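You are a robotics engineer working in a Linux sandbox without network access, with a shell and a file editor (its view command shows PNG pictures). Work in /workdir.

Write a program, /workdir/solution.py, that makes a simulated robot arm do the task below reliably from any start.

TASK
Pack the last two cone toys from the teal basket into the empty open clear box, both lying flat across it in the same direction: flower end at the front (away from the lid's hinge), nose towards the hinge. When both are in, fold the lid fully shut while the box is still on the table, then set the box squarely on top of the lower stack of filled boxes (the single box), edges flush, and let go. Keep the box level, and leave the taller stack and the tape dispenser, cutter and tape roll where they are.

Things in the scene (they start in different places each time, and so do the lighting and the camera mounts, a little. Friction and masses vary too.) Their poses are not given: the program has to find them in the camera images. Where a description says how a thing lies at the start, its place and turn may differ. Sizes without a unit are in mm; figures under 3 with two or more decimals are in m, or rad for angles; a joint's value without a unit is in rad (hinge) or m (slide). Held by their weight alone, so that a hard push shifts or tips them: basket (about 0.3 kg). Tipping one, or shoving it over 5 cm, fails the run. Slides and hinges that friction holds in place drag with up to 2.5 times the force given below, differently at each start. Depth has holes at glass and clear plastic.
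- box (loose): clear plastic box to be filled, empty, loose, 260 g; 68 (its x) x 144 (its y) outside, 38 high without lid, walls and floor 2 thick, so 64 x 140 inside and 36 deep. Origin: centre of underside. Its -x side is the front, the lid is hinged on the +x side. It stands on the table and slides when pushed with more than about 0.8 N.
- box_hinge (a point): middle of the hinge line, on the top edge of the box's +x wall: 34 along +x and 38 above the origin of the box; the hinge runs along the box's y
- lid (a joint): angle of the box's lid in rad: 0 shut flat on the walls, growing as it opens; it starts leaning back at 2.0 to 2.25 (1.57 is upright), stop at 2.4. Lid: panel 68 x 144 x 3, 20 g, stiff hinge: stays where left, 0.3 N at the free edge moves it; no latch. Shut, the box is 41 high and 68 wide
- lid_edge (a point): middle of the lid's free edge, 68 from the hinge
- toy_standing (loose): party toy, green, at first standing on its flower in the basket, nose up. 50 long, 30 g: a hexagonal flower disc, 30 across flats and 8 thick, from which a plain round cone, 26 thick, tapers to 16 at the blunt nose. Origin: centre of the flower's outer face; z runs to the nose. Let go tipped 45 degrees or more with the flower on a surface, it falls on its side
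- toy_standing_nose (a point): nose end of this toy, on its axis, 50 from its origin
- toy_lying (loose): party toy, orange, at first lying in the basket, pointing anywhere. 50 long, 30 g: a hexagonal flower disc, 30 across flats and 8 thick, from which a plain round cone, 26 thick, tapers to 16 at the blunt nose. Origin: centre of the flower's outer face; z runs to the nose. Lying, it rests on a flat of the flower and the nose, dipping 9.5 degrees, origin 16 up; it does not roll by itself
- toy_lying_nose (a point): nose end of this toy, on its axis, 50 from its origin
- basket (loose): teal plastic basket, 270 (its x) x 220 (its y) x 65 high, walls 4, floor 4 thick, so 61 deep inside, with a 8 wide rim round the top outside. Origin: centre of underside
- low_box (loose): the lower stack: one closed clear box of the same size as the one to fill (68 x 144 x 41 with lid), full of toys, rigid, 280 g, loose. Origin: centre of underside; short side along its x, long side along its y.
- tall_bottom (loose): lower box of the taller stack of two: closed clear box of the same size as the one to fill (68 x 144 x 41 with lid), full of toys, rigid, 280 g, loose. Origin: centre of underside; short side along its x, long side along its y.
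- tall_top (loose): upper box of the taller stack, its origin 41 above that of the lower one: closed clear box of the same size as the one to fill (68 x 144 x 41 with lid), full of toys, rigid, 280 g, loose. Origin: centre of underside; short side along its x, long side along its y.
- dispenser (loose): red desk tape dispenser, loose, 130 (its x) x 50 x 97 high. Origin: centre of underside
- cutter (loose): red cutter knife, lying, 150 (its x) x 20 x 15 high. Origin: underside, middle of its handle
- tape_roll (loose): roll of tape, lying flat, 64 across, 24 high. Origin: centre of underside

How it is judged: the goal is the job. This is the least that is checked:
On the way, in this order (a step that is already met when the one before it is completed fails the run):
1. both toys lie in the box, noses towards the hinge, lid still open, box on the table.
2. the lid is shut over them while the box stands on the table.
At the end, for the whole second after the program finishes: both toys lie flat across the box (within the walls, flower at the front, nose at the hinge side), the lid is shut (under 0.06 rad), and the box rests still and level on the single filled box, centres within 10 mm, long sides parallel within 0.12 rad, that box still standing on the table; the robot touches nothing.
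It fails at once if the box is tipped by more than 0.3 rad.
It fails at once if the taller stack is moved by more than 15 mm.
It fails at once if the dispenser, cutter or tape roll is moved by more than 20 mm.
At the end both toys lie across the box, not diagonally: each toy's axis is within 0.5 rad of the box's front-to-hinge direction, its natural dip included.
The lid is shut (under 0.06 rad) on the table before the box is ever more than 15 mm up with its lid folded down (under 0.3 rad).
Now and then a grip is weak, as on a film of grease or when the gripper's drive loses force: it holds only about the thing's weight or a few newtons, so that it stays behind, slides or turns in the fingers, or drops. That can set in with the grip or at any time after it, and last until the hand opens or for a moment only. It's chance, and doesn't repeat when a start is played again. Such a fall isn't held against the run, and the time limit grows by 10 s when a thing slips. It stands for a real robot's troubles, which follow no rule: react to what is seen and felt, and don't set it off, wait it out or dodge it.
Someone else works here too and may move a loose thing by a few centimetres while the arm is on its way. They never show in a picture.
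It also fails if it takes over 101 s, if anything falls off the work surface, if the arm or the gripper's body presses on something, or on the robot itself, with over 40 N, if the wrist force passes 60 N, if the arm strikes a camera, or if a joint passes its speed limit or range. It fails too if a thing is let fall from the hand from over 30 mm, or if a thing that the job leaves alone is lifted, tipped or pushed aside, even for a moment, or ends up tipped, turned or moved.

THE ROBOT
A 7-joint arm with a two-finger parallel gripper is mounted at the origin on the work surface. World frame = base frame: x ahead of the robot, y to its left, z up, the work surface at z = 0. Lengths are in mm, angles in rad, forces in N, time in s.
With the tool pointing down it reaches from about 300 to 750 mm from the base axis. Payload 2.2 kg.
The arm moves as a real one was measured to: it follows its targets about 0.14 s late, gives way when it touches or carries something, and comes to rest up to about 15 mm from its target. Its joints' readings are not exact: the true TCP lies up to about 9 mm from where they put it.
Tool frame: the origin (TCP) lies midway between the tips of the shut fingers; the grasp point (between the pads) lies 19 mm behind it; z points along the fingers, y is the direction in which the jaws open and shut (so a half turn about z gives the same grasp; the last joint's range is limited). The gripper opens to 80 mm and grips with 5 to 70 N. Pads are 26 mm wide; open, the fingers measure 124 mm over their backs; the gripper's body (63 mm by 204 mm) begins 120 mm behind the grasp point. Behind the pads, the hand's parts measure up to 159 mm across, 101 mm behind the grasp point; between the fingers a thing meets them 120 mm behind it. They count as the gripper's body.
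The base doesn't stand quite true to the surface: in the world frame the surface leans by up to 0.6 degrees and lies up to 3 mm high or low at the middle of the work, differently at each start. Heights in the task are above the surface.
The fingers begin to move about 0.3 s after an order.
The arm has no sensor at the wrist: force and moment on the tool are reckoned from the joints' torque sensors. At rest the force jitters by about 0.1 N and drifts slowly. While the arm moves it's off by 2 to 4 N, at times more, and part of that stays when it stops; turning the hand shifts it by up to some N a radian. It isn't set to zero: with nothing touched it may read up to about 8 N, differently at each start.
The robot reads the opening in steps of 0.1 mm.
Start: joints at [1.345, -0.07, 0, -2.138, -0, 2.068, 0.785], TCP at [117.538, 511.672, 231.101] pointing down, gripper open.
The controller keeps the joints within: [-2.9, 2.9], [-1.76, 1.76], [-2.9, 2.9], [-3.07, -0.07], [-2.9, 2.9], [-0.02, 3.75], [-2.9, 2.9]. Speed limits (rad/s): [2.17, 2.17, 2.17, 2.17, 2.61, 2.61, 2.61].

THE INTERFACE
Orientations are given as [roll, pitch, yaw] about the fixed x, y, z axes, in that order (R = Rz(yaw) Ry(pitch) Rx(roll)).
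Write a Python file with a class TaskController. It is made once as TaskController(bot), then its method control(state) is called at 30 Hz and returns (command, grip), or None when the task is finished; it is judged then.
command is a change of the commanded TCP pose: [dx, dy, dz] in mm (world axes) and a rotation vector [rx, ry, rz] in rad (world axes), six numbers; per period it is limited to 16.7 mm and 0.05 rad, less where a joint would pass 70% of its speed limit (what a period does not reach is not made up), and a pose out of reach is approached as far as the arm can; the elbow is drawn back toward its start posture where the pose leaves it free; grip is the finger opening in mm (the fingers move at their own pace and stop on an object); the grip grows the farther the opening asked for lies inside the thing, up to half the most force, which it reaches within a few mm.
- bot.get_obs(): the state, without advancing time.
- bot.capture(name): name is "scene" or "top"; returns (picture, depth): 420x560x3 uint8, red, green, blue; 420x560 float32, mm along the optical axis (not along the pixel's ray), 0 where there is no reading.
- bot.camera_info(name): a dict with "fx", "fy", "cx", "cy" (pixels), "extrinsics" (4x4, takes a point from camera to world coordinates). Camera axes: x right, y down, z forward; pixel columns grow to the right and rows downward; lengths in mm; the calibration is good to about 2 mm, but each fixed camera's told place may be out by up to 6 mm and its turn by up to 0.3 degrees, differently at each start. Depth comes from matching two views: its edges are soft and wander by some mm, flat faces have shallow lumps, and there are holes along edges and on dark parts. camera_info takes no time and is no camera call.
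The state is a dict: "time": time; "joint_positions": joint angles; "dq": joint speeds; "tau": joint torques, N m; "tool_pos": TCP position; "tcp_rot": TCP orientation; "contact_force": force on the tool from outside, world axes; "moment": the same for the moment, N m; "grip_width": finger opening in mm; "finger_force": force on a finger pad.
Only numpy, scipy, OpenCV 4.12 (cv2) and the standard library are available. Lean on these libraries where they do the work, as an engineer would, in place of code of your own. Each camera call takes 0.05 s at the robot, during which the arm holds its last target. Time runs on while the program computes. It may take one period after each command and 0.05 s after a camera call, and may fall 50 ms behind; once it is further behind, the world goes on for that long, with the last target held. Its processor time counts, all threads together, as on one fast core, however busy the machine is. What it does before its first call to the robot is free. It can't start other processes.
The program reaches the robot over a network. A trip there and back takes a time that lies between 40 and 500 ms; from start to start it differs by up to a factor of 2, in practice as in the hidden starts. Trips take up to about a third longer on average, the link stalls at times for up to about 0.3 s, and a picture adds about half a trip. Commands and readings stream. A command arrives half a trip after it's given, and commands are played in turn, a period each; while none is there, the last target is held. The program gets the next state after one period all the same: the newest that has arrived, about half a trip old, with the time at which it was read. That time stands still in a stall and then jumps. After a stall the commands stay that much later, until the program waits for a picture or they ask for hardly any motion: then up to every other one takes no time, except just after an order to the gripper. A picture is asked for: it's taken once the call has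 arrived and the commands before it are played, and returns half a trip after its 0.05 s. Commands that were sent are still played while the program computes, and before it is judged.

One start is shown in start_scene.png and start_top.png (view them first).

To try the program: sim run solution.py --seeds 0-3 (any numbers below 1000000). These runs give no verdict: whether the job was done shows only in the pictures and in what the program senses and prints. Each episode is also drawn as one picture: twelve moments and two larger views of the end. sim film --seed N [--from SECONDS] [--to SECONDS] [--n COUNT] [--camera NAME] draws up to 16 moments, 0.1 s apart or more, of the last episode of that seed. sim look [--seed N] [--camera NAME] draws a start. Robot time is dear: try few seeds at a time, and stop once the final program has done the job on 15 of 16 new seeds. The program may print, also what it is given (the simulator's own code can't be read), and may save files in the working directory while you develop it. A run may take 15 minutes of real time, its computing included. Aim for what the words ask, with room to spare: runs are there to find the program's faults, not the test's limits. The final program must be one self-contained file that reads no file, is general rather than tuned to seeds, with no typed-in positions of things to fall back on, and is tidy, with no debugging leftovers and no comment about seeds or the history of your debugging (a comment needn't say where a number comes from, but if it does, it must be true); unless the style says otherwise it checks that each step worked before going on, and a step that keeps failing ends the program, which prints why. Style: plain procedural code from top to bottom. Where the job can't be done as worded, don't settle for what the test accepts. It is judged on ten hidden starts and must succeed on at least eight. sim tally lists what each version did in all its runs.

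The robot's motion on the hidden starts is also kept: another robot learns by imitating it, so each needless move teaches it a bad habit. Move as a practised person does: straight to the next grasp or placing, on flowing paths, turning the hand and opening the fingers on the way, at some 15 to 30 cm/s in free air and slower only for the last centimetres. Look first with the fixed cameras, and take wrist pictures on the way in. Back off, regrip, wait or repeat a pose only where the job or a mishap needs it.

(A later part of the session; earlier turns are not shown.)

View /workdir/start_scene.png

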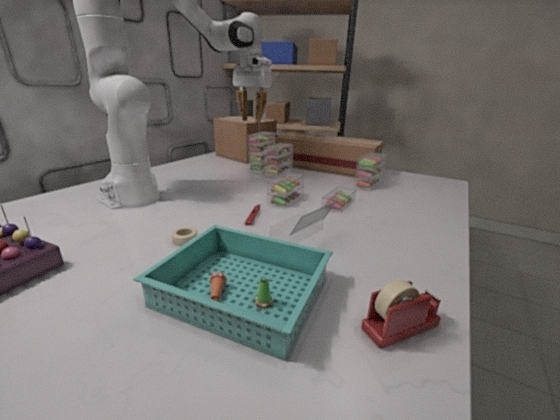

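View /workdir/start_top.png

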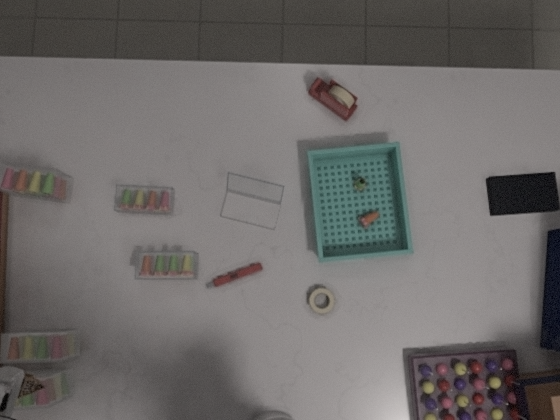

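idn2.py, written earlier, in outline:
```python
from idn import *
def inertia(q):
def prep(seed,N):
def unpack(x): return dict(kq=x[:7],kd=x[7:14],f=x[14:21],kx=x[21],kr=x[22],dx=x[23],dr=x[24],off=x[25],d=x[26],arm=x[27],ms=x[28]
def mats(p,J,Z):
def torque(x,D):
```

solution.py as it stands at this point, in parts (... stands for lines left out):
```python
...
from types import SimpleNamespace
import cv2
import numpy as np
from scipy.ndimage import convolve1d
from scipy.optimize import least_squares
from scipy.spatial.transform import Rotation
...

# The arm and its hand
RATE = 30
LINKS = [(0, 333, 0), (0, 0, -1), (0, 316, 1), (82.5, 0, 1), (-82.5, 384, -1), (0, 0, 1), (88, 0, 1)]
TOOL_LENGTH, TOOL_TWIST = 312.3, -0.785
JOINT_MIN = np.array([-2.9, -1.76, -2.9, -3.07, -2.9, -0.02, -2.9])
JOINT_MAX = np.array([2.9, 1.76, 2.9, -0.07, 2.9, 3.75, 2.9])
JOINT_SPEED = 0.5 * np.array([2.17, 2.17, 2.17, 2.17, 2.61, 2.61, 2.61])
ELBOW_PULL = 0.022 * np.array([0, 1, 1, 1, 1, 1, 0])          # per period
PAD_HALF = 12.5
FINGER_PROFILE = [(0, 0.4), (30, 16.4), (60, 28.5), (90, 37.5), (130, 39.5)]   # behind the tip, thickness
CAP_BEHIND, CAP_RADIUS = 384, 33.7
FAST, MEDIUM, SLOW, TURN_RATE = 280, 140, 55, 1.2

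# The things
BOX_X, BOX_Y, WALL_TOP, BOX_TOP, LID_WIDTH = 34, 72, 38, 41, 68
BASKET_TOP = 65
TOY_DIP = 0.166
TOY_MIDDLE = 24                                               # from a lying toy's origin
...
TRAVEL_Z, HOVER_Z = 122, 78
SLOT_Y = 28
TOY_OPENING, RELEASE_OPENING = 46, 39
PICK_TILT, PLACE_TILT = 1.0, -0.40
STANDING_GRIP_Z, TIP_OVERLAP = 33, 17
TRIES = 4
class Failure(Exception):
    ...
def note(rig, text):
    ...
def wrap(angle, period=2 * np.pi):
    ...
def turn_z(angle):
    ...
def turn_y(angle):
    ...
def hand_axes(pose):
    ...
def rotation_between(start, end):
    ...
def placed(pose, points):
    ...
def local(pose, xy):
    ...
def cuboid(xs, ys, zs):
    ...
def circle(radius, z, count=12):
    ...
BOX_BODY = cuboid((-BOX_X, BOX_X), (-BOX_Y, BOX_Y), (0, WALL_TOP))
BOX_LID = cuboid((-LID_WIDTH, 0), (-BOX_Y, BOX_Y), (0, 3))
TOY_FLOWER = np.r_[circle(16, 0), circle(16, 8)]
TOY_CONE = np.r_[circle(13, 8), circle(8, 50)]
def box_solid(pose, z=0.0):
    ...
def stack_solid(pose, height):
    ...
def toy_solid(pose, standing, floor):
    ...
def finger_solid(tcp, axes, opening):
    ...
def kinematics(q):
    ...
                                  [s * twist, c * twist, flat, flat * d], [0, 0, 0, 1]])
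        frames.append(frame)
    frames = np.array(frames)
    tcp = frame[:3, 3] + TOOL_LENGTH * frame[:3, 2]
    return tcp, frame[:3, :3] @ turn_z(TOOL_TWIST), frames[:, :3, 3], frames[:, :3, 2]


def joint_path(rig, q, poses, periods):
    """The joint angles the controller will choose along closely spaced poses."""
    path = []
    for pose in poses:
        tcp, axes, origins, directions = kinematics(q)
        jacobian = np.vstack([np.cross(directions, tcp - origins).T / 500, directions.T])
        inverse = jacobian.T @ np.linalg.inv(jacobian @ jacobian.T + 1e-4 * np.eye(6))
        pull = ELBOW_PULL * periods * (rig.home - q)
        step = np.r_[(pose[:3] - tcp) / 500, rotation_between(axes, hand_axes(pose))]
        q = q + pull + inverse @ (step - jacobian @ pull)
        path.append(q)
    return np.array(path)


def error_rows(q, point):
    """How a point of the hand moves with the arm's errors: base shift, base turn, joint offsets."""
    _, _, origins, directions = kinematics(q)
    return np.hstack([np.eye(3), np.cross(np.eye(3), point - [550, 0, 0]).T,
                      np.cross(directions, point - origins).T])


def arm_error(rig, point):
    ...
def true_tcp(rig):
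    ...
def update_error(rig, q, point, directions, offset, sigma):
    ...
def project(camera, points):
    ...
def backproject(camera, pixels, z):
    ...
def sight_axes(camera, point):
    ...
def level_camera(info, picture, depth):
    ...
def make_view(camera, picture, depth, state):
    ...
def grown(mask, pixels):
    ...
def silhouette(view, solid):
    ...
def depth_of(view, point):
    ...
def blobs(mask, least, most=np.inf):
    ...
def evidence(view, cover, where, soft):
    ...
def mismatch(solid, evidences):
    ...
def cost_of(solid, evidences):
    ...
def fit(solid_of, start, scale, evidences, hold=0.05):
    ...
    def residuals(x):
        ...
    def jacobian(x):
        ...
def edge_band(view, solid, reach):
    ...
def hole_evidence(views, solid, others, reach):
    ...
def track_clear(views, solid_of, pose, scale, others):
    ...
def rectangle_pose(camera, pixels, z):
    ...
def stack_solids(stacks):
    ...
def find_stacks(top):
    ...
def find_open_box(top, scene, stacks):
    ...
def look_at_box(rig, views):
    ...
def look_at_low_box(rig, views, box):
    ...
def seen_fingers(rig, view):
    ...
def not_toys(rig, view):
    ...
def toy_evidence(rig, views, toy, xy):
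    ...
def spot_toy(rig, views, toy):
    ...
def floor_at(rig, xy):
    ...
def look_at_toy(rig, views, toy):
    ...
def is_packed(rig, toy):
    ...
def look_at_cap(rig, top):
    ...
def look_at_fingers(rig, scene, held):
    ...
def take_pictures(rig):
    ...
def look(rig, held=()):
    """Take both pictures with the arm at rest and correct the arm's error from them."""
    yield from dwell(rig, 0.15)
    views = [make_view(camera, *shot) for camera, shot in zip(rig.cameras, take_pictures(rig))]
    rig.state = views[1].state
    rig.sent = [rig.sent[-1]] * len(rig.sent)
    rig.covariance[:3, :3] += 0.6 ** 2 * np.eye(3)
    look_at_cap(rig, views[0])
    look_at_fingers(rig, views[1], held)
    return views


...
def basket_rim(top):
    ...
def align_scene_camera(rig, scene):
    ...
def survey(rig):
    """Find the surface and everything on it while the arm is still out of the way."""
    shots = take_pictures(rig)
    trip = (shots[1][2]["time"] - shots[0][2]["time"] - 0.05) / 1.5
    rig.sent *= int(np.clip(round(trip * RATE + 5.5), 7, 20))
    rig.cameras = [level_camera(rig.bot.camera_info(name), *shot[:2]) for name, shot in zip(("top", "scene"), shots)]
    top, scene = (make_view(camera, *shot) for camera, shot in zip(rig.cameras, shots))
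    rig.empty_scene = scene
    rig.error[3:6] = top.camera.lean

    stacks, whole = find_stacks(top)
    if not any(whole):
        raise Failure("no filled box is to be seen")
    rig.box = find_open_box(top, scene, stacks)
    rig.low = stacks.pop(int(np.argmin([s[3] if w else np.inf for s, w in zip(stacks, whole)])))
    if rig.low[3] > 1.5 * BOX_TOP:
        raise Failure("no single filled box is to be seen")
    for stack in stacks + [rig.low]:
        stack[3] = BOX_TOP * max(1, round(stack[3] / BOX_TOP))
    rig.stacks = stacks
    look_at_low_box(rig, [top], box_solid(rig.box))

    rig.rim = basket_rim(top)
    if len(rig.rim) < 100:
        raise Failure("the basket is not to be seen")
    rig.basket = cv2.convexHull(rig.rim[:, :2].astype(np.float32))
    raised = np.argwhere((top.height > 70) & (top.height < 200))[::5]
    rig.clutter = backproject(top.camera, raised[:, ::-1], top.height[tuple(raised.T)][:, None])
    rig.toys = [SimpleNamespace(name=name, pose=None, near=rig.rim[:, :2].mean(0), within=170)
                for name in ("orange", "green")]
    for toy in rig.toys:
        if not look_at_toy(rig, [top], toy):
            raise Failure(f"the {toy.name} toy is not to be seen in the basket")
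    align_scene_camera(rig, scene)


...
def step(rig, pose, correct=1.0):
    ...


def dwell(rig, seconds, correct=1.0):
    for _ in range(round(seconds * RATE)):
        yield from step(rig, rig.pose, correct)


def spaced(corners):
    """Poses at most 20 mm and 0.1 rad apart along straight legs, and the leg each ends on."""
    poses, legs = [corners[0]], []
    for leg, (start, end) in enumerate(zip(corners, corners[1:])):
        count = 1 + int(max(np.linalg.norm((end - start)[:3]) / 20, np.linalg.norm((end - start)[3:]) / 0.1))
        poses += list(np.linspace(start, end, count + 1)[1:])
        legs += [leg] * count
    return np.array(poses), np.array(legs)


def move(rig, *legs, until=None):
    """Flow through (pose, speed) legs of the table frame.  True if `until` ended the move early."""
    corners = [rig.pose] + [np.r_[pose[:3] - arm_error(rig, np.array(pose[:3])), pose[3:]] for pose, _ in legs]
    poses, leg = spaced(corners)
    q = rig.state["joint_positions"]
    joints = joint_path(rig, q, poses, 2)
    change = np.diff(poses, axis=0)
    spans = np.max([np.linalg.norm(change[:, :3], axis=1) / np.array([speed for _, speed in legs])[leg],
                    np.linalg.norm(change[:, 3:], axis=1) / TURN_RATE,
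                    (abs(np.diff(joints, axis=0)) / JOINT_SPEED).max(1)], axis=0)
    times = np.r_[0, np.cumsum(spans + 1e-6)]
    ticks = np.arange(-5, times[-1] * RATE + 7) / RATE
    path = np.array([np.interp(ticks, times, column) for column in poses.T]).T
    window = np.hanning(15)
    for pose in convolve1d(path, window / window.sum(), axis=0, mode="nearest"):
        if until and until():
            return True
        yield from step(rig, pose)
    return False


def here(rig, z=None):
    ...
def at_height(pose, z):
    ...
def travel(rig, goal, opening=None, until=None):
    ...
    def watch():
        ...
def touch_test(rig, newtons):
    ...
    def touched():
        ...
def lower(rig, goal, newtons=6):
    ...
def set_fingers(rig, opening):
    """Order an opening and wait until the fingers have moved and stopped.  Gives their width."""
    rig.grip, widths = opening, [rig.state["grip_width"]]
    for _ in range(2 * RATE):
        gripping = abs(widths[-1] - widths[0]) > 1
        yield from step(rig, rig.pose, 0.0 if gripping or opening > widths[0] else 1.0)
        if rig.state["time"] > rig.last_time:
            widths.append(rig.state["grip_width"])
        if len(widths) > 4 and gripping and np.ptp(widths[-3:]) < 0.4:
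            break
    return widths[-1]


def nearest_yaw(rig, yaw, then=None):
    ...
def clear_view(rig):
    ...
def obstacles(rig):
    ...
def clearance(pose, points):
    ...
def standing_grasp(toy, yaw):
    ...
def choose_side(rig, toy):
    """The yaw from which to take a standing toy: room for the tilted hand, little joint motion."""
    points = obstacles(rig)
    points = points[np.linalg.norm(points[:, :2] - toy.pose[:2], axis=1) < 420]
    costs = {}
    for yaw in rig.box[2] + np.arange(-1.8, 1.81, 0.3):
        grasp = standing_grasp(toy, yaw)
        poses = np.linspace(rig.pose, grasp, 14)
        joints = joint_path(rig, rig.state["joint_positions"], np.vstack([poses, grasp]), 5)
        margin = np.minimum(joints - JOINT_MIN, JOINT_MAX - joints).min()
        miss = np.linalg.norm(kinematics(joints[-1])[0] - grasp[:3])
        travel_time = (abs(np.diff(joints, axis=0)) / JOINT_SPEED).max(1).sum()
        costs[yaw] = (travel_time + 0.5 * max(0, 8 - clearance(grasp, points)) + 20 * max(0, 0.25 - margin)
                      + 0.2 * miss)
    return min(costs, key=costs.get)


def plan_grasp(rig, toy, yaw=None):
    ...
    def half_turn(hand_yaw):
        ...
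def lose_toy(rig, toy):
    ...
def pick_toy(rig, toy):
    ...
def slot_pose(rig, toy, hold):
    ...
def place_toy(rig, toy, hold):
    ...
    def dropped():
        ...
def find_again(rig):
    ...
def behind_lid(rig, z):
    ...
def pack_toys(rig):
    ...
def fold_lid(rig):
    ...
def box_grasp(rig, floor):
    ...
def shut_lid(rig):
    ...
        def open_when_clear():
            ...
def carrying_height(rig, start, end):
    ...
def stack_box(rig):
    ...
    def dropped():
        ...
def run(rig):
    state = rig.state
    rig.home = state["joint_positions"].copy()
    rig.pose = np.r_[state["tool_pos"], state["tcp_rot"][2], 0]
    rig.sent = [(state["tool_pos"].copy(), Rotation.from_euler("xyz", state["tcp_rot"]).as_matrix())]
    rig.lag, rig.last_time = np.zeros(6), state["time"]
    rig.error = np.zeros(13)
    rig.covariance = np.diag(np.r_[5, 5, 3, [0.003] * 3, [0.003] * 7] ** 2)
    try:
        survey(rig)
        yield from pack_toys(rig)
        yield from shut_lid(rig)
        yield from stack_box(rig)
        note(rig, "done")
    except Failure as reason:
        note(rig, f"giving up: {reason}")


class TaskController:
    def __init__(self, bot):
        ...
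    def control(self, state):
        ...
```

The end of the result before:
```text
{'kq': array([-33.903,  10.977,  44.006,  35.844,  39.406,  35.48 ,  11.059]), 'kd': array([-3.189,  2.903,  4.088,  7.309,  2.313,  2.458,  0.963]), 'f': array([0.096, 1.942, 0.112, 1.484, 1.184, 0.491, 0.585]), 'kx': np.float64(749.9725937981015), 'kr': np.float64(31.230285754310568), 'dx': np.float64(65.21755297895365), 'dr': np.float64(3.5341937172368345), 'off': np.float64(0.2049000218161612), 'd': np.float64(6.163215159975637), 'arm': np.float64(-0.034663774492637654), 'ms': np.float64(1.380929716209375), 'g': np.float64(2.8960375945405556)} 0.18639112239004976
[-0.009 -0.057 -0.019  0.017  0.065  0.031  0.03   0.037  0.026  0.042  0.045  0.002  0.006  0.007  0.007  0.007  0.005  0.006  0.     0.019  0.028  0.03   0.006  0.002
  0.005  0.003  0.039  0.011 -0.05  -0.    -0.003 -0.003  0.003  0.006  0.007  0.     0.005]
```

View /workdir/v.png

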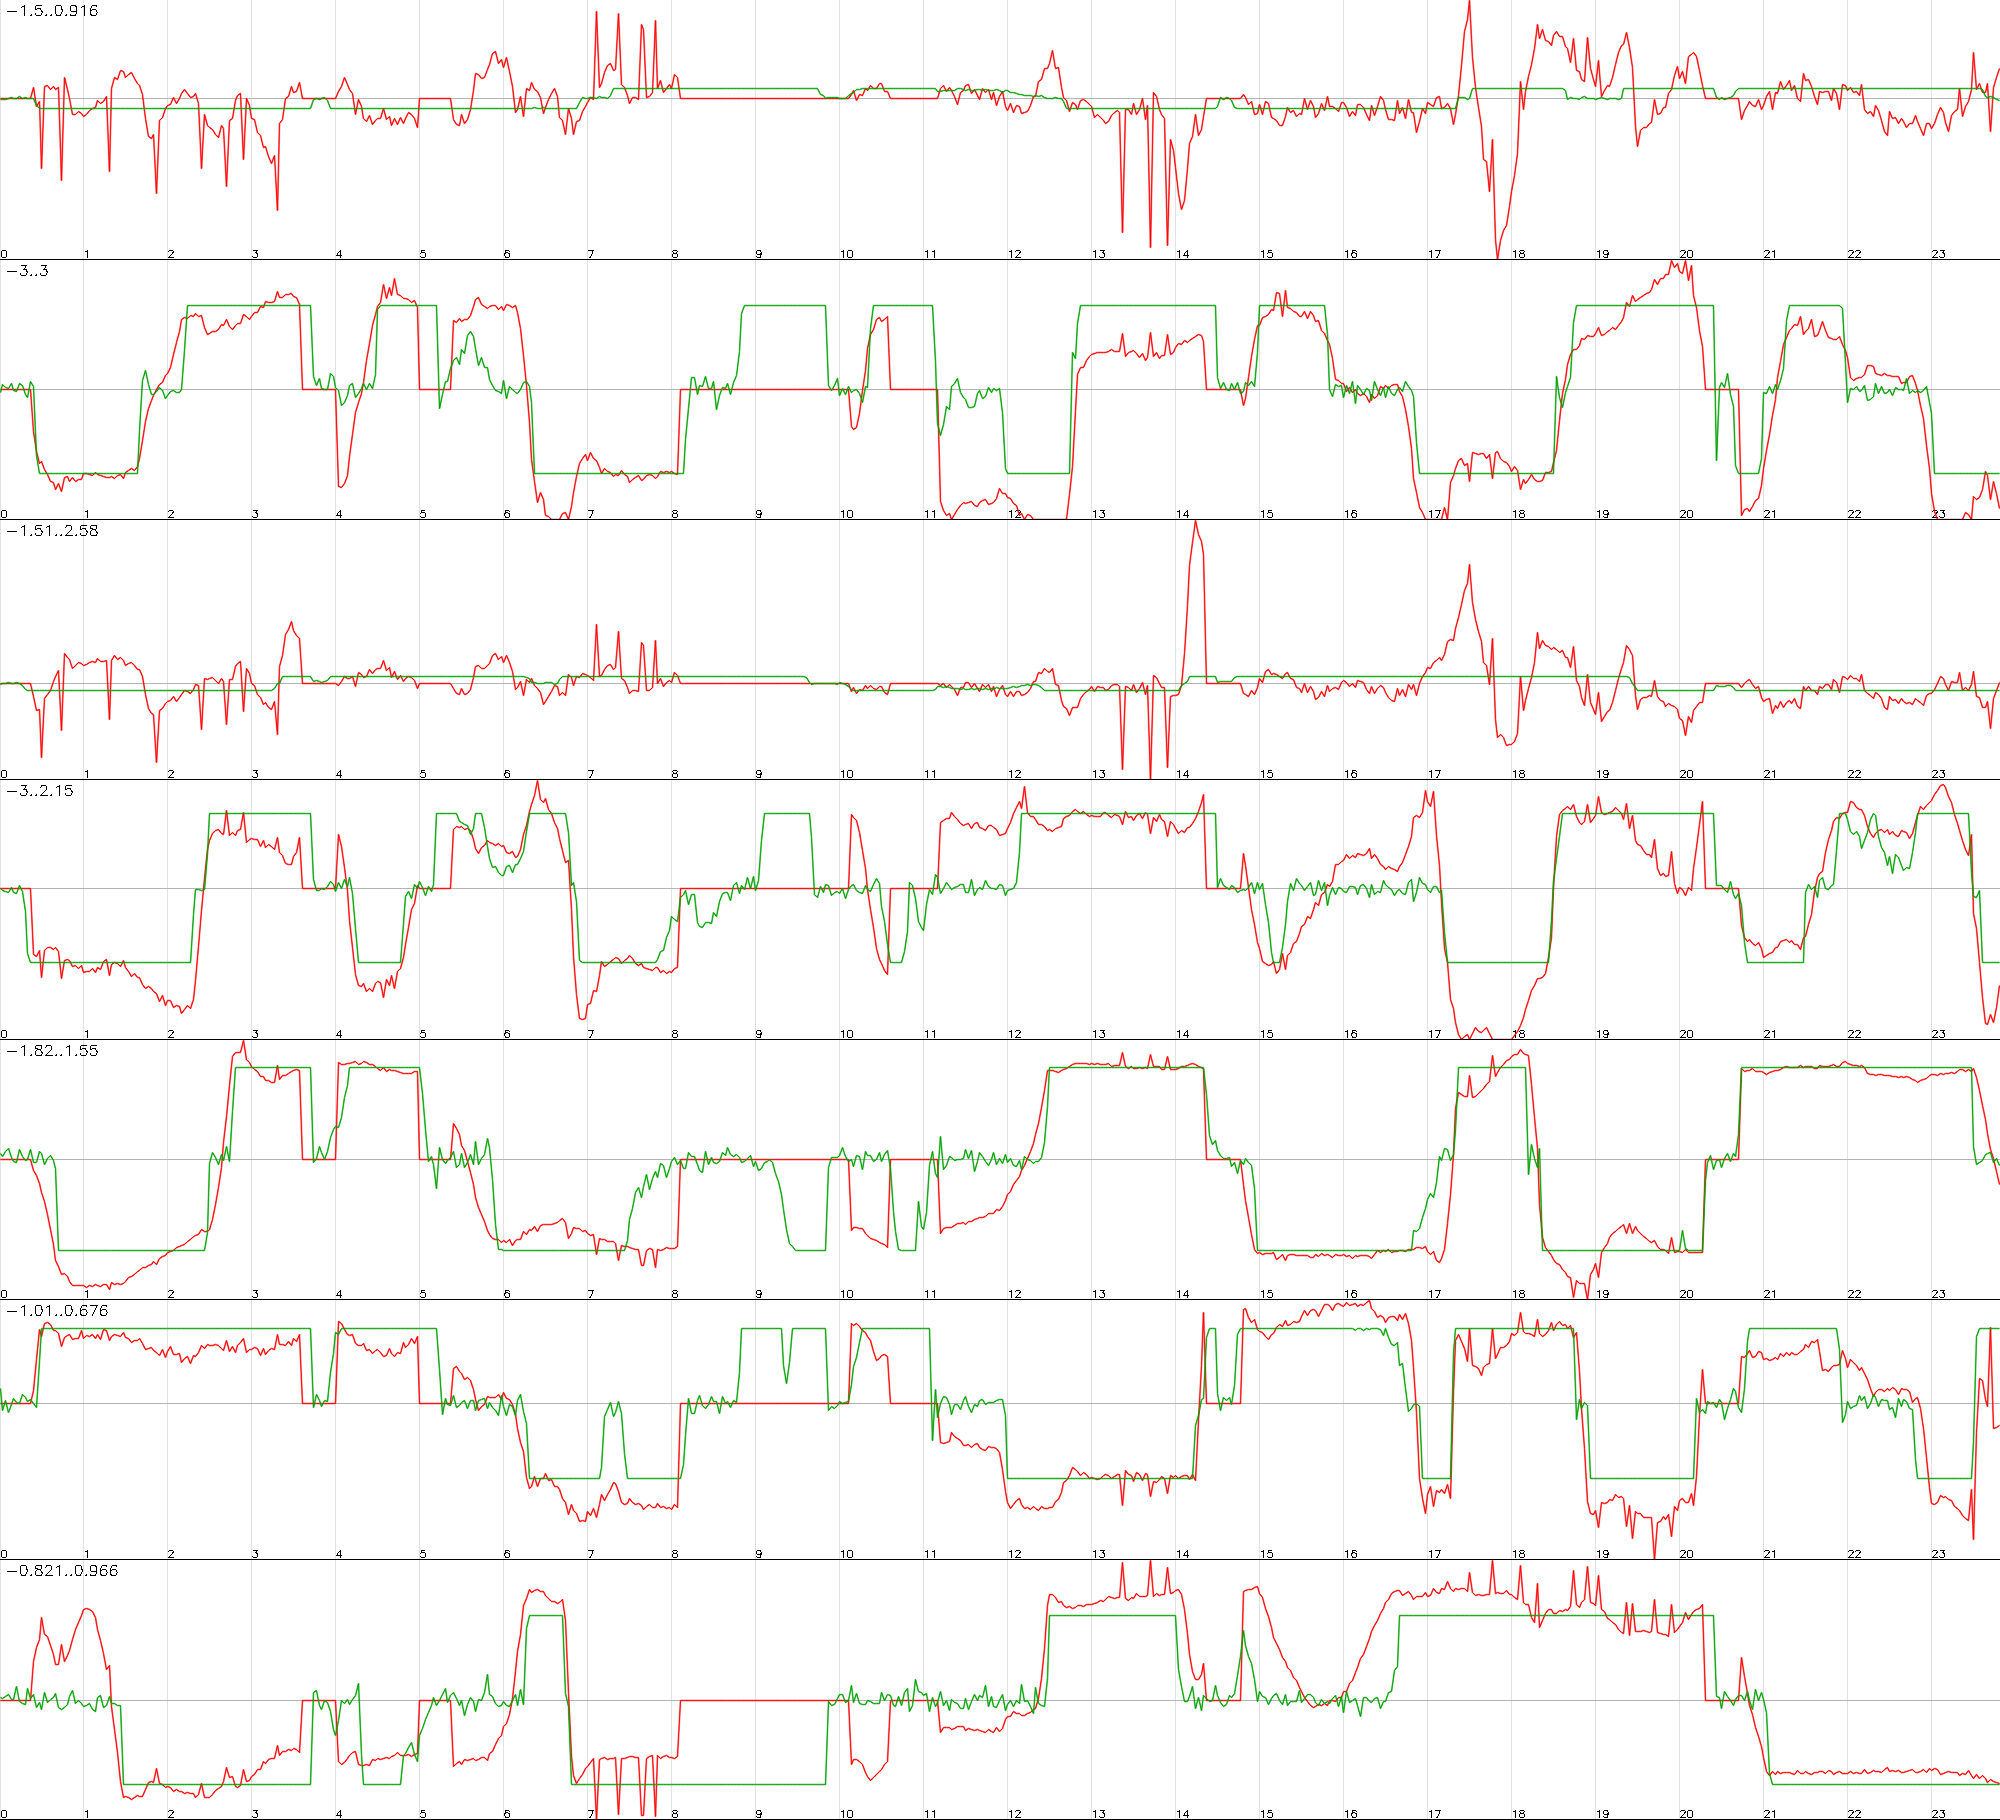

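```bash
cd /workdir; cat > idn4.py <<'E'
from idn2 import *
D=prep(0,715);D['ok'][243:295]=0;D['ok'][150:162]=0;D['ok'][318:336]=0
N=len(D['t']);NS=np.array([np.linalg.svd(fkj(q)[1])[2][-1] for q in D['C']]);NS*=np.sign(NS[:,2:3])
kn=np.arange(0,N+15,15);C0=D['C'].copy();i=np.arange(N)
L,t,Q,DQ,TAU,C=getdata(0);TAU=TAU[:N]
# undo time stamp jitter
t=D['t'];jit=np.zeros(N);d=np.diff(t,prepend=0);jit[(abs(d-.025)<.003)]=-1/120
D['Q']=D['Q']-D['DQ']*jit[:,None]
TQ=np.array([fkj(q)[0] for q in D['Q']]);TC=np.array([fkj(q)[0] for q in C0])
mv=lambda A,b:np.einsum('nij,nj->ni',A,b)
for mode in ('lin','nl'):
 for free in (0,1):
  def tq(x):
    p=unpack(x[:30]);Cn=C0+NS*np.interp(i,kn,x[37:])[:,None];C=np.array([np.interp(i-p['d'],i,c) for c in Cn.T]).T
    K,B=mats(p,D['J'],D['Z'])
    if mode=='lin': tau=mv(K,C-D['Q'])
    else:
        T=np.array([np.interp(i-p['d'],i,c) for c in TC.reshape(N,16).T]).T.reshape(N,4,4)
        e=(T[:,:3,3]-TQ[:,:3,3])/1000-p['off']*(T[:,:3,2]-TQ[:,:3,2]);w=.5*np.cross(TQ[:,:3,:3],T[:,:3,:3],axis=1).sum(2)
        J=D['J'].copy();J[:,:3]+=np.cross(J[:,3:],-p['off']*D['Z'][:,:,None],axis=1)
        tau=p['kq']*(C-D['Q'])+mv(J.transpose(0,2,1),np.c_[e*p['kx'],w*p['kr']])
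    return tau-mv(B,D['DQ'])-p['ms']*mv(D['M'],D['A'])-p['arm']*D['A']-p['g']*D['J'][:,2],K,p['f']+x[30:37]*abs(TAU)
  def res2(x):
    tau,K,f=tq(x);mov=abs(D['DQ'])>.012
    r=np.where(mov,tau-f*np.sign(D['DQ']),np.maximum(abs(tau)-f,0))
    w=np.r_[[1000.]*7,[1]*14,[.3]*9];w[:7]=1000 if not free else 3;w[[0,2]]=1000
    return np.r_[(r[D['ok']]/np.array([2,2,2,1.5,.7,.7,.5])).ravel(),(x[:30]-x0)/(abs(x0)+.3)*w,np.diff(x[37:])*5,x[30:37]*20]
  xx=np.r_[x0,np.zeros(7+len(kn))]
  r=least_squares(res2,xx,loss='soft_l1',f_scale=.1,x_scale=abs(xx)+.05,max_nfev=30)
  print(mode,free,r.cost,{k:np.round(v,3) for k,v in unpack(r.x).items()},r.x[30:37])
  if free==0:
    tau,K,f=tq(r.x);n=i/30;tau[~D['ok']]=0
    plot([(n,np.c_[tau[:,j].clip(-3,3),D['DQ'][:,j].clip(-.02,.02)*50*f[:,j]]) for j in range(7)],'v_%s.png'%mode,W=2000)
E
python3 idn4.py
```

```text
lin 0 22.222640107043652 {'kq': array([40., 30., 50., 25., 35., 25., 10.]), 'kd': array([5.549, 5.529, 4.57 , 5.429, 3.166, 2.545, 1.02 ]), 'f': array([1.149, 1.079, 0.709, 0.814, 0.756, 0.205, 0.421]), 'kx': np.float64(204.778), 'kr': np.float64(11.598), 'dx': np.float64(13.633), 'dr': np.float64(1.453), 'off': np.float64(0.169), 'd': np.float64(5.725), 'arm': np.float64(0.063), 'ms': np.float64(0.554), 'g': np.float64(1.063)} [-0.079  0.003 -0.005 -0.012  0.024  0.027 -0.155]
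lin 1 3.677995584801454 {'kq': array([40.   ,  2.678, 50.   ,  0.827,  0.228, -0.197,  0.235]), 'kd': array([ 1.911,  0.286,  1.322,  0.081,  0.014, -0.014,  0.01 ]), 'f': array([0.205, 0.073, 0.131, 0.01 , 0.003, 0.   , 0.005]), 'kx': np.float64(-11.637), 'kr': np.float64(0.108), 'dx': np.float64(-0.91), 'dr': np.float64(0.009), 'off': np.float64(0.292), 'd': np.float64(7.637), 'arm': np.float64(0.0), 'ms': np.float64(0.006), 'g': np.float64(-0.017)} [-0.015 -0.001  0.005 -0.     0.     0.    -0.001]
nl 0 25.055027105058393 {'kq': array([40., 30., 50., 25., 35., 25., 10.]), 'kd': array([4.15 , 4.447, 2.234, 4.312, 2.239, 2.024, 0.734]), 'f': array([0.808, 0.823, 0.758, 0.751, 0.685, 0.171, 0.318]), 'kx': np.float64(57.85), 'kr': np.float64(5.461), 'dx': np.float64(-3.322), 'dr': np.float64(0.457), 'off': np.float64(0.124), 'd': np.float64(6.775), 'arm': np.float64(0.004), 'ms': np.float64(0.178), 'g': np.float64(0.56)} [-0.059 -0.002 -0.011 -0.02   0.006  0.037 -0.108]
nl 1 3.6695951122103727 {'kq': array([40.   ,  2.76 , 50.   ,  0.878,  0.235, -0.156,  0.235]), 'kd': array([ 1.958,  0.303,  1.376,  0.084,  0.014, -0.012,  0.01 ]), 'f': array([0.204, 0.074, 0.131, 0.007, 0.003, 0.   , 0.006]), 'kx': np.float64(-11.535), 'kr': np.float64(0.127), 'dx': np.float64(-0.926), 'dr': np.float64(0.01), 'off': np.float64(0.295), 'd': np.float64(7.608), 'arm': np.float64(0.0), 'ms': np.float64(0.008), 'g': np.float64(-0.011)} [-0.014 -0.001  0.006  0.     0.     0.    -0.001]
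```

```bash
cd /workdir; cat > idn5.py <<'E'
from idn2 import *
def prep2(seed,N=None,bad=()):
    L,t,Q,DQ,TAU,C=getdata(seed);N=N or len(t);D=prep(seed,N)
    d=np.diff(D['t'],prepend=0);jit=np.zeros(N);jit[(abs(d-.025)<.003)]=-1/120;D['Q']=D['Q']-D['DQ']*jit[:,None]
    D['gap']=d>.3
    for a,b in bad:D['ok'][a:b]=0
    return D
def fwd(X,D):
    # X: params x batch
    N=len(D['t']);nb=len(X);P=[unpack(x) for x in X];KB=[mats(p,D['J'],D['Z']) for p in P]
    K=np.array([k[0] for k in KB]);B=np.array([k[1] for k in KB]);M=X[:,28,None,None,None]*D['M']+X[:,27,None,None,None]*np.eye(7)
    h=1/60;i2=np.arange(2*N)/2-.5;i=np.arange(N)
    C=np.array([[np.interp(i2-p['d'],i,c) for c in D['C'].T] for p in P]).transpose(0,2,1)
    A=M/h+B+K*h;f=X[:,14:21];G=X[:,29,None,None]*D['J'][:,2]
    q=np.tile(D['Q'][0],(nb,1));v=q*0;out=np.zeros((nb,N,7));Ai=np.linalg.inv(A);fr=q*0
    for n in range(N):
        if not D['ok'][n]: q=np.tile(D['Q'][n],(nb,1));v=np.tile(D['DQ'][n],(nb,1));out[:,n]=q;continue
        W=Ai[:,n]
        for s in (0,1):
            b=np.einsum('bij,bj->bi',M[:,n],v)/h+np.einsum('bij,bj->bi',K[:,n],C[:,2*n+s]-q)-G[:,n]
            v=np.einsum('bij,bj->bi',W,b-fr)
            for it in range(5):
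                for j in range(7):
                    nf=np.clip(fr[:,j]+v[:,j]/W[:,j,j],-f[:,j],f[:,j]);v-=W[:,:,j]*(nf-fr[:,j])[:,None];fr[:,j]=nf
            q=q+h*v
        out[:,n]=q
    return out
def err(X,D):
    o=fwd(X,D)-D['Q'];e=np.einsum('nij,bnj->bni',D['J'],o)*np.r_[[1000]*3,[200]*3]
    return np.concatenate([e,o[...,2:3]*20],2)
def fitall(Ds,x):
    sc=abs(x0)+.1;sc[29]=3
    def R(X): return np.concatenate([err(X,D).reshape(len(X),-1) for D in Ds]+[(X-x0)/sc*2],1)
    def jac(x):
        r=R(np.vstack([x,x+np.diag(sc*.02)]));return ((r[1:]-r[0])/(sc*.02)[:,None]).T
    return least_squares(lambda x:R(x[None])[0],x,jac,x_scale=sc,loss='soft_l1',f_scale=1,max_nfev=25,bounds=(np.r_[np.zeros(29),-10],np.inf))
if __name__=='__main__':
    D=prep2(0,715,[(243,295),(150,162),(318,336)])
    x=x0.copy();x[14:21]=[1,1.5,1,1.2,.9,.35,.4];x[26]=6
    r=fitall([D],x);print(r.cost,{k:np.round(v,3) for k,v in unpack(r.x).items()});np.save('x.npy',r.x)
    e=err(r.x[None],D)[0];print(e.std(0));n=np.arange(len(e))/30
    plot([(n,e[:,:3]),(n,e[:,3:6]/200),(n,e[:,6]/20)],'v.png')
E
time python3 idn5.py
```

View /workdir/v.png

```text
1046.7533887049765 {'kq': array([16.165, 11.412, 39.12 , 19.545, 28.662,  9.935, 14.977]), 'kd': array([2.317, 2.682, 4.433, 4.359, 2.018, 0.814, 1.522]), 'f': array([0.523, 0.846, 0.321, 0.525, 0.732, 0.144, 0.513]), 'kx': np.float64(257.432), 'kr': np.float64(19.377), 'dx': np.float64(22.183), 'dr': np.float64(2.581), 'off': np.float64(0.193), 'd': np.float64(5.714), 'arm': np.float64(0.0), 'ms': np.float64(0.664), 'g': np.float64(1.352)}
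[1.013 0.906 0.901 0.504 0.568 0.626 0.154]

real	0m13.870s
user	0m20.180s
sys	0m0.088s
```

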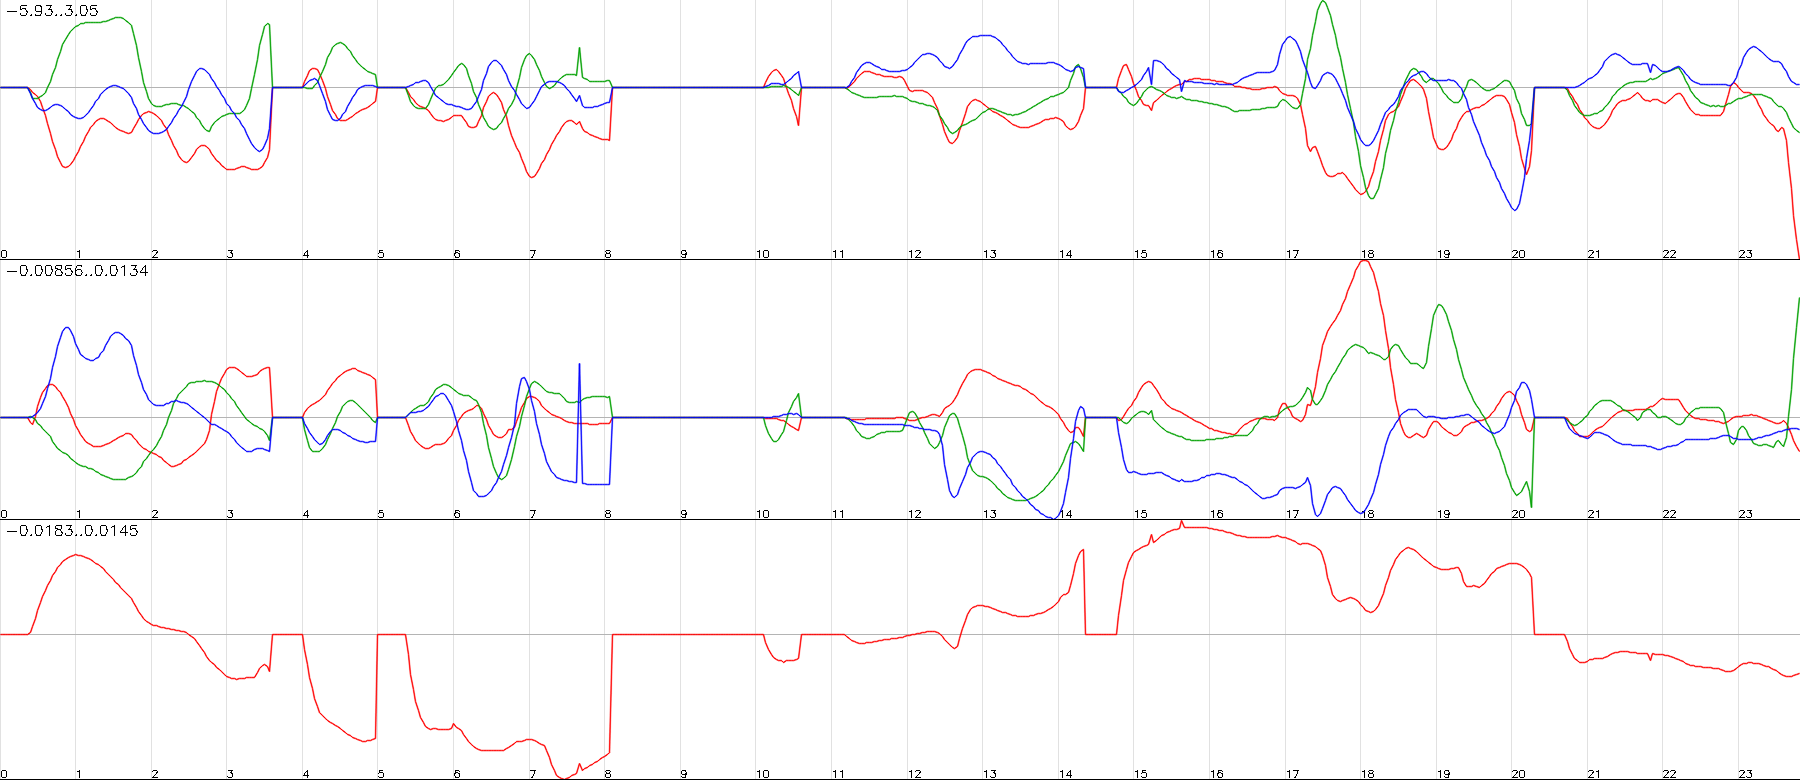

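```bash
cd /workdir; cat > ed1.py <<'E'
import re
s=open('solution.py').read()
def between(a,b,new):
    global s
    i=s.index(a);j=s.index(b,i);s=s[:i]+new+s[j:]
s=s.replace('''JOINT_SPEED = 0.5 * np.array([2.17, 2.17, 2.17, 2.17, 2.61, 2.61, 2.61])
''','''JOINT_SPEED = np.array([2.17, 2.17, 2.17, 2.17, 2.61, 2.61, 2.61])
''')
s=s.replace('''PAD_HALF = 12.5
''','''# How the arm gives way, fitted to its recorded motion (SI units, up to a common factor):
# a spring and a damper in each joint and at the flange, dry friction, and a lumped mass.
JOINT_SPRING, FLANGE_SPRING = np.array([16.2, 11.4, 39.1, 19.5, 28.7, 9.9, 15.0]), np.repeat([257, 19.4], 3)
JOINT_DAMPER, FLANGE_DAMPER = np.array([2.32, 2.68, 4.43, 4.36, 2.02, 0.81, 1.52]), np.repeat([22.2, 2.58], 3)
JOINT_FRICTION = np.array([0.52, 0.85, 0.32, 0.53, 0.73, 0.14, 0.51])
FLANGE_BEHIND, FLANGE_MASS, HAND_SAG, BOX_SAG = 200, 2.5, 1.35, 2.0
PAD_HALF = 12.5
''')
between('def joint_path','def error_rows','''def jacobian_at(point, origins, directions):
    """Motion of a point of the hand (m) and turn of the hand, per joint."""
    return np.vstack([np.cross(directions, point - origins).T / 1000, directions.T])


def follow(rig, q, place, axes, periods=1):
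    """The joint angles the controller will choose for a pose close to that of q."""
    tcp, now, origins, directions = kinematics(q)
    jacobian = jacobian_at(tcp, origins, directions)
    pull = ELBOW_PULL * periods * (rig.home - q)
    change = np.r_[(place - tcp) / 1000, rotation_between(now, axes)] - jacobian @ pull
    return q + pull + jacobian.T @ np.linalg.solve(jacobian @ jacobian.T + 2e-5 * np.eye(6), change)


def joint_path(rig, poses, periods):
    path = [rig.joints]
    for pose in poses:
        path.append(follow(rig, path[-1], pose[:3], hand_axes(pose), periods))
    return np.array(path[1:])


def joint_time(joints):
    """Seconds for each step of a joint path at a comfortable share of the speed limits."""
    return (abs(np.diff(joints, axis=0)) / (0.45 * JOINT_SPEED)).max(1)


''')
between('def step(','def spaced','''def take_up_drift(rig):
    """Estimate the gap between where the arm was sent a delay ago and where it is now.

    Along a fast path that gap mostly reflects the uncertain delay, so there it is taken up slowly.
    """
    (old_place, old_axes), (next_place, next_axes) = rig.wanted[:2]
    axes = Rotation.from_euler("xyz", rig.state["tcp_rot"]).as_matrix()
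    gap = np.r_[old_place - rig.state["tool_pos"], rotation_between(axes, old_axes)] - rig.drift
    pace = np.r_[next_place - old_place, rotation_between(old_axes, next_axes)]
    for part, slow in ((slice(0, 3), 1.0), (slice(3, 6), 0.004)):
        gap[part] -= pace[part] * (pace[part] @ gap[part]) / (pace[part] @ pace[part] + slow ** 2)
    limit = np.repeat([20, 0.05], 3)
    rig.drift = np.clip(rig.drift + DRIFT_GAIN * np.clip(gap, -limit / 4, limit / 4), -limit, limit)


def step(rig, pose, correct=True):
    """One period towards a pose of the readings' frame, leading the arm by what holds it back."""
    if correct and rig.state["time"] > rig.last_time:
        take_up_drift(rig)
    rig.last_time, rig.pose = rig.state["time"], pose
    place, axes = pose[:3] + rig.drift[:3], cv2.Rodrigues(rig.drift[3:])[0] @ hand_axes(pose)
    rig.wanted = rig.wanted[1:] + [(place, axes)]

    q = follow(rig, rig.joints, place, axes)
    speed = rig.speed + 0.6 * ((q - rig.joints) * RATE - rig.speed)
    acceleration = (speed - rig.speed) * RATE
    rig.joints, rig.speed = q, speed
    tcp, _, origins, directions = kinematics(q)
    tip = jacobian_at(tcp, origins, directions)
    flange = jacobian_at(tcp - FLANGE_BEHIND * axes[:, 2], origins, directions)
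    torque = (JOINT_DAMPER * speed + flange.T @ (FLANGE_DAMPER * (flange @ speed)) + rig.sag * tip[2]
              + FLANGE_MASS * flange[:3].T @ flange[:3] @ acceleration
              + FRICTION_SHARE * JOINT_FRICTION * np.tanh(speed / CREEP))
    lead = np.linalg.solve(np.diag(JOINT_SPRING) + flange.T * FLANGE_SPRING @ flange, torque)
    target_place, target_axes, _, _ = kinematics(q + lead)

    # The controller drops what exceeds its limits, so the command is kept within them.
    command = np.r_[target_place - rig.sent[0], rotation_between(rig.sent[1], target_axes)]
    turns = np.linalg.lstsq(tip, command / [1000, 1000, 1000, 1, 1, 1], rcond=None)[0]
    command /= max(1, np.linalg.norm(command[:3]) / 16, np.linalg.norm(command[3:]) / 0.048,
                   np.max(abs(turns) * RATE / JOINT_SPEED) / 0.58)
    rig.sent = rig.sent[0] + command[:3], cv2.Rodrigues(command[3:])[0] @ rig.sent[1]
    yield command


def dwell(rig, seconds, correct=True):
    for _ in range(round(seconds * RATE)):
        yield from step(rig, rig.pose, correct)


''')
s=s.replace('''    q = rig.state["joint_positions"]
    joints = joint_path(rig, q, poses, 2)
''','')
s=s.replace("(abs(np.diff(joints, axis=0)) / JOINT_SPEED).max(1)], axis=0)","joint_time(joint_path(rig, poses, 2))], axis=0)")
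s=s.replace('joint_path(rig, rig.state["joint_positions"], np.vstack','joint_path(rig, np.vstack').replace("(abs(np.diff(joints, axis=0)) / JOINT_SPEED).max(1).sum()","joint_time(joints).sum()")
s=s.replace("rig.sent = [rig.sent[-1]] * len(rig.sent)","rig.wanted = rig.wanted[-1:] * len(rig.wanted)").replace("rig.sent *= int(np.clip(round(trip * RATE + 5.5), 7, 20))","rig.wanted *= int(np.clip(round(trip * RATE + 2.8), 4, 20))")
s=s.replace('''    rig.sent = [(state["tool_pos"].copy(), Rotation.from_euler("xyz", state["tcp_rot"]).as_matrix())]
    rig.lag, rig.last_time = np.zeros(6), state["time"]
''','''    rig.sent = state["tool_pos"].copy(), Rotation.from_euler("xyz", state["tcp_rot"]).as_matrix()
    rig.wanted, rig.joints, rig.speed = [rig.sent], rig.home, np.zeros(7)
    rig.drift, rig.sag, rig.last_time = np.zeros(6), HAND_SAG, state["time"]
''')
s=s.replace("0.0 if gripping or opening > widths[0] else 1.0","not gripping and opening < widths[0]").replace('''        yield from step(rig, rig.pose, not gripping''','''        yield from step(rig, rig.pose, not gripping''')
s=s.replace("TRIES = 4\n","TRIES = 4\nDRIFT_GAIN, FRICTION_SHARE, CREEP = 0.15, 0.85, 0.015\n")
open('solution.py','w').write(s)
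E
python3 ed1.py
cat > plant.py <<'E'
from idn2 import *
import solution as S
from types import SimpleNamespace as NSp
xf=np.load('x.npy')
def episode(fs=1.,delay=6,seed=0,dm=0):
    rng=np.random.default_rng(seed);p=unpack(xf);f=p['f']*fs*rng.uniform(.85,1.15,7)
    q=np.array([1.345,-.07,0,-2.138,0,2.068,.785]);q0=q.copy();qc=q.copy();v=q*0;fr=q*0;T,_=fkj(q);P=T[:3,3].copy();R=T[:3,:3].copy()
    def st(t):
        T,_=fkj(q);return dict(time=t,joint_positions=q.copy(),tool_pos=T[:3,3],tcp_rot=Rot.from_matrix(T[:3,:3]).as_euler('xyz'),contact_force=np.zeros(3),grip_width=80)
    s=st(0);r=NSp(state=s,home=q0,pose=np.r_[P,s['tcp_rot'][2],0],sent=(P.copy(),R.copy()),joints=q0,speed=q*0,drift=np.zeros(6),sag=S.HAND_SAG,last_time=0,error=np.zeros(13),grip=80);r.wanted=[r.sent]*(delay+dm)
    ph=[0]
    def job():
        for g in ([470,-220,8,.5,0],[520,90,6,.1,0],[420,-230,28,1.3,1.],[530,140,8,.1,-.4],[620,-300,8,2.2,0],[640,0,8,3.2,0]):
            g=np.array(g,float);ph[0]=0;yield from S.travel(r,S.at_height(g,78));yield from S.dwell(r,.15)
            for i in range(12): yield None
            r.wanted=r.wanted[-1:]*len(r.wanted);g[:2]+=rng.normal(0,2,2);ph[0]=1;yield from S.lower(r,g);ph[0]=2;yield from S.dwell(r,.5)
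    Q=[qc]*delay;log=[];h=1/60
    for n,c in enumerate(job()):
        if c is not None:
            P=P+c[:3];R=Rot.from_rotvec(c[3:]).as_matrix()@R;qc=S.follow(r,qc,P,R);qc=S.follow(r,qc,P,R,0)
        Q.append(qc);T,J=fkj(q);J=J.copy();J[:3]/=1000;K,B=(m[0] for m in mats(p,J[None],T[None,:3,2]));M=inertia(q)*p['ms'];W=np.linalg.inv(M/h+B+K*h)
        for k in (0,1):
            tq=Q[-delay]*(.5+.5*k)+Q[-delay-1]*(.5-.5*k);v=W@(M@v/h+K@(tq-q)-p['g']*J[2]-fr)
            for it in range(6):
                for j in range(7):
                    nf=min(max(fr[j]+v[j]/W[j,j],-f[j]),f[j]);v=v-W[:,j]*(nf-fr[j]);fr[j]=nf
            q=q+h*v
        r.state=st(n/30);log.append(np.r_[r.state['tool_pos'],r.pose[:3],ph[0],P])
    return np.array(log)
def score(L,d):
    e=L[d:,:3]-L[:-d,3:6];ph=L[:-d,6];m=(ph==1)&(L[d:,2]<50);m2=(ph==2)
    return np.r_[np.hypot(*e[m,:2].T).mean(),np.hypot(*e[m,:2].T).max(),np.hypot(*e[m2,:2].T).mean(),abs(e[m2,2]).mean(),e[m2,2].min(),np.linalg.norm(e,axis=1).mean(),np.linalg.norm(np.diff(L[:,7:],2,axis=0),axis=1).mean()],e
if __name__=='__main__':
    from multiprocessing import Pool
    def one(a):
        S.DRIFT_GAIN,S.FRICTION_SHARE,S.CREEP,S.FLANGE_MASS=a
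        return np.mean([score(episode(fs,6,i),5)[0] for i,fs in enumerate((.75,1,1.3))],0)
    A=[(g,s,c,m) for g in (.1,.18) for s,c in ((.85,.015),(.85,.04),(1,.03),(.7,.015),(0,.1)) for m in (2.5,)]+[(.15,.85,.02,m) for m in (0,1.5,3.5)]
    for a,r in zip(A,Pool(4).map(one,A)): print(a,r)
    L=episode();e=score(L,5)[1];n=np.arange(len(e))/30;plot([(n,e.clip(-10,10)),(n,L[5:,2]),(n,(L[:,7:]-L[:,3:6])[5:]),(n,np.diff(L[:,7:],axis=0)[4:])],'v.png')
E
sed -i "s/from multiprocessing import Pool/from multiprocessing import get_context;Pool=get_context('fork').Pool/" plant.py
OMP_NUM_THREADS=1 python3 plant.py
```

View /workdir/v.png

```text
(0.1, 0.85, 0.015, 2.5) [ 0.673  2.062  0.588  1.296 -2.679  3.308  0.717]
(0.1, 0.85, 0.04, 2.5) [ 0.816  2.216  0.825  0.935 -2.362  3.446  0.528]
(0.1, 1, 0.03, 2.5) [ 0.68   1.879  0.58   1.464 -2.966  3.472  0.629]
(0.1, 0.7, 0.015, 2.5) [ 0.817  2.218  0.788  0.69  -2.008  3.471  0.629]
(0.1, 0, 0.1, 2.5) [1.485 3.225 1.277 1.425 0.452 6.422 0.368]
(0.18, 0.85, 0.015, 2.5) [ 0.592  2.134  0.527  1.6   -2.373  3.566  0.877]
(0.18, 0.85, 0.04, 2.5) [ 0.647  2.297  0.633  1.054 -2.408  3.681  0.68 ]
(0.18, 1, 0.03, 2.5) [ 0.643  2.107  0.477  1.601 -2.487  3.854  0.796]
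(0.18, 0.7, 0.015, 2.5) [ 0.562  1.992  0.613  1.018 -2.223  3.567  0.758]
(0.18, 0, 0.1, 2.5) [ 1.596  3.371  0.9    1.151 -0.065  6.223  0.443]
(0.15, 0.85, 0.02, 0) [ 0.693  1.925  0.68   1.881 -2.989  5.444  0.736]
(0.15, 0.85, 0.02, 1.5) [ 0.647  2.067  0.58   1.745 -2.626  4.22   0.729]
(0.15, 0.85, 0.02, 3.5) [ 0.519  1.567  0.552  0.966 -2.321  2.931  0.761]
```

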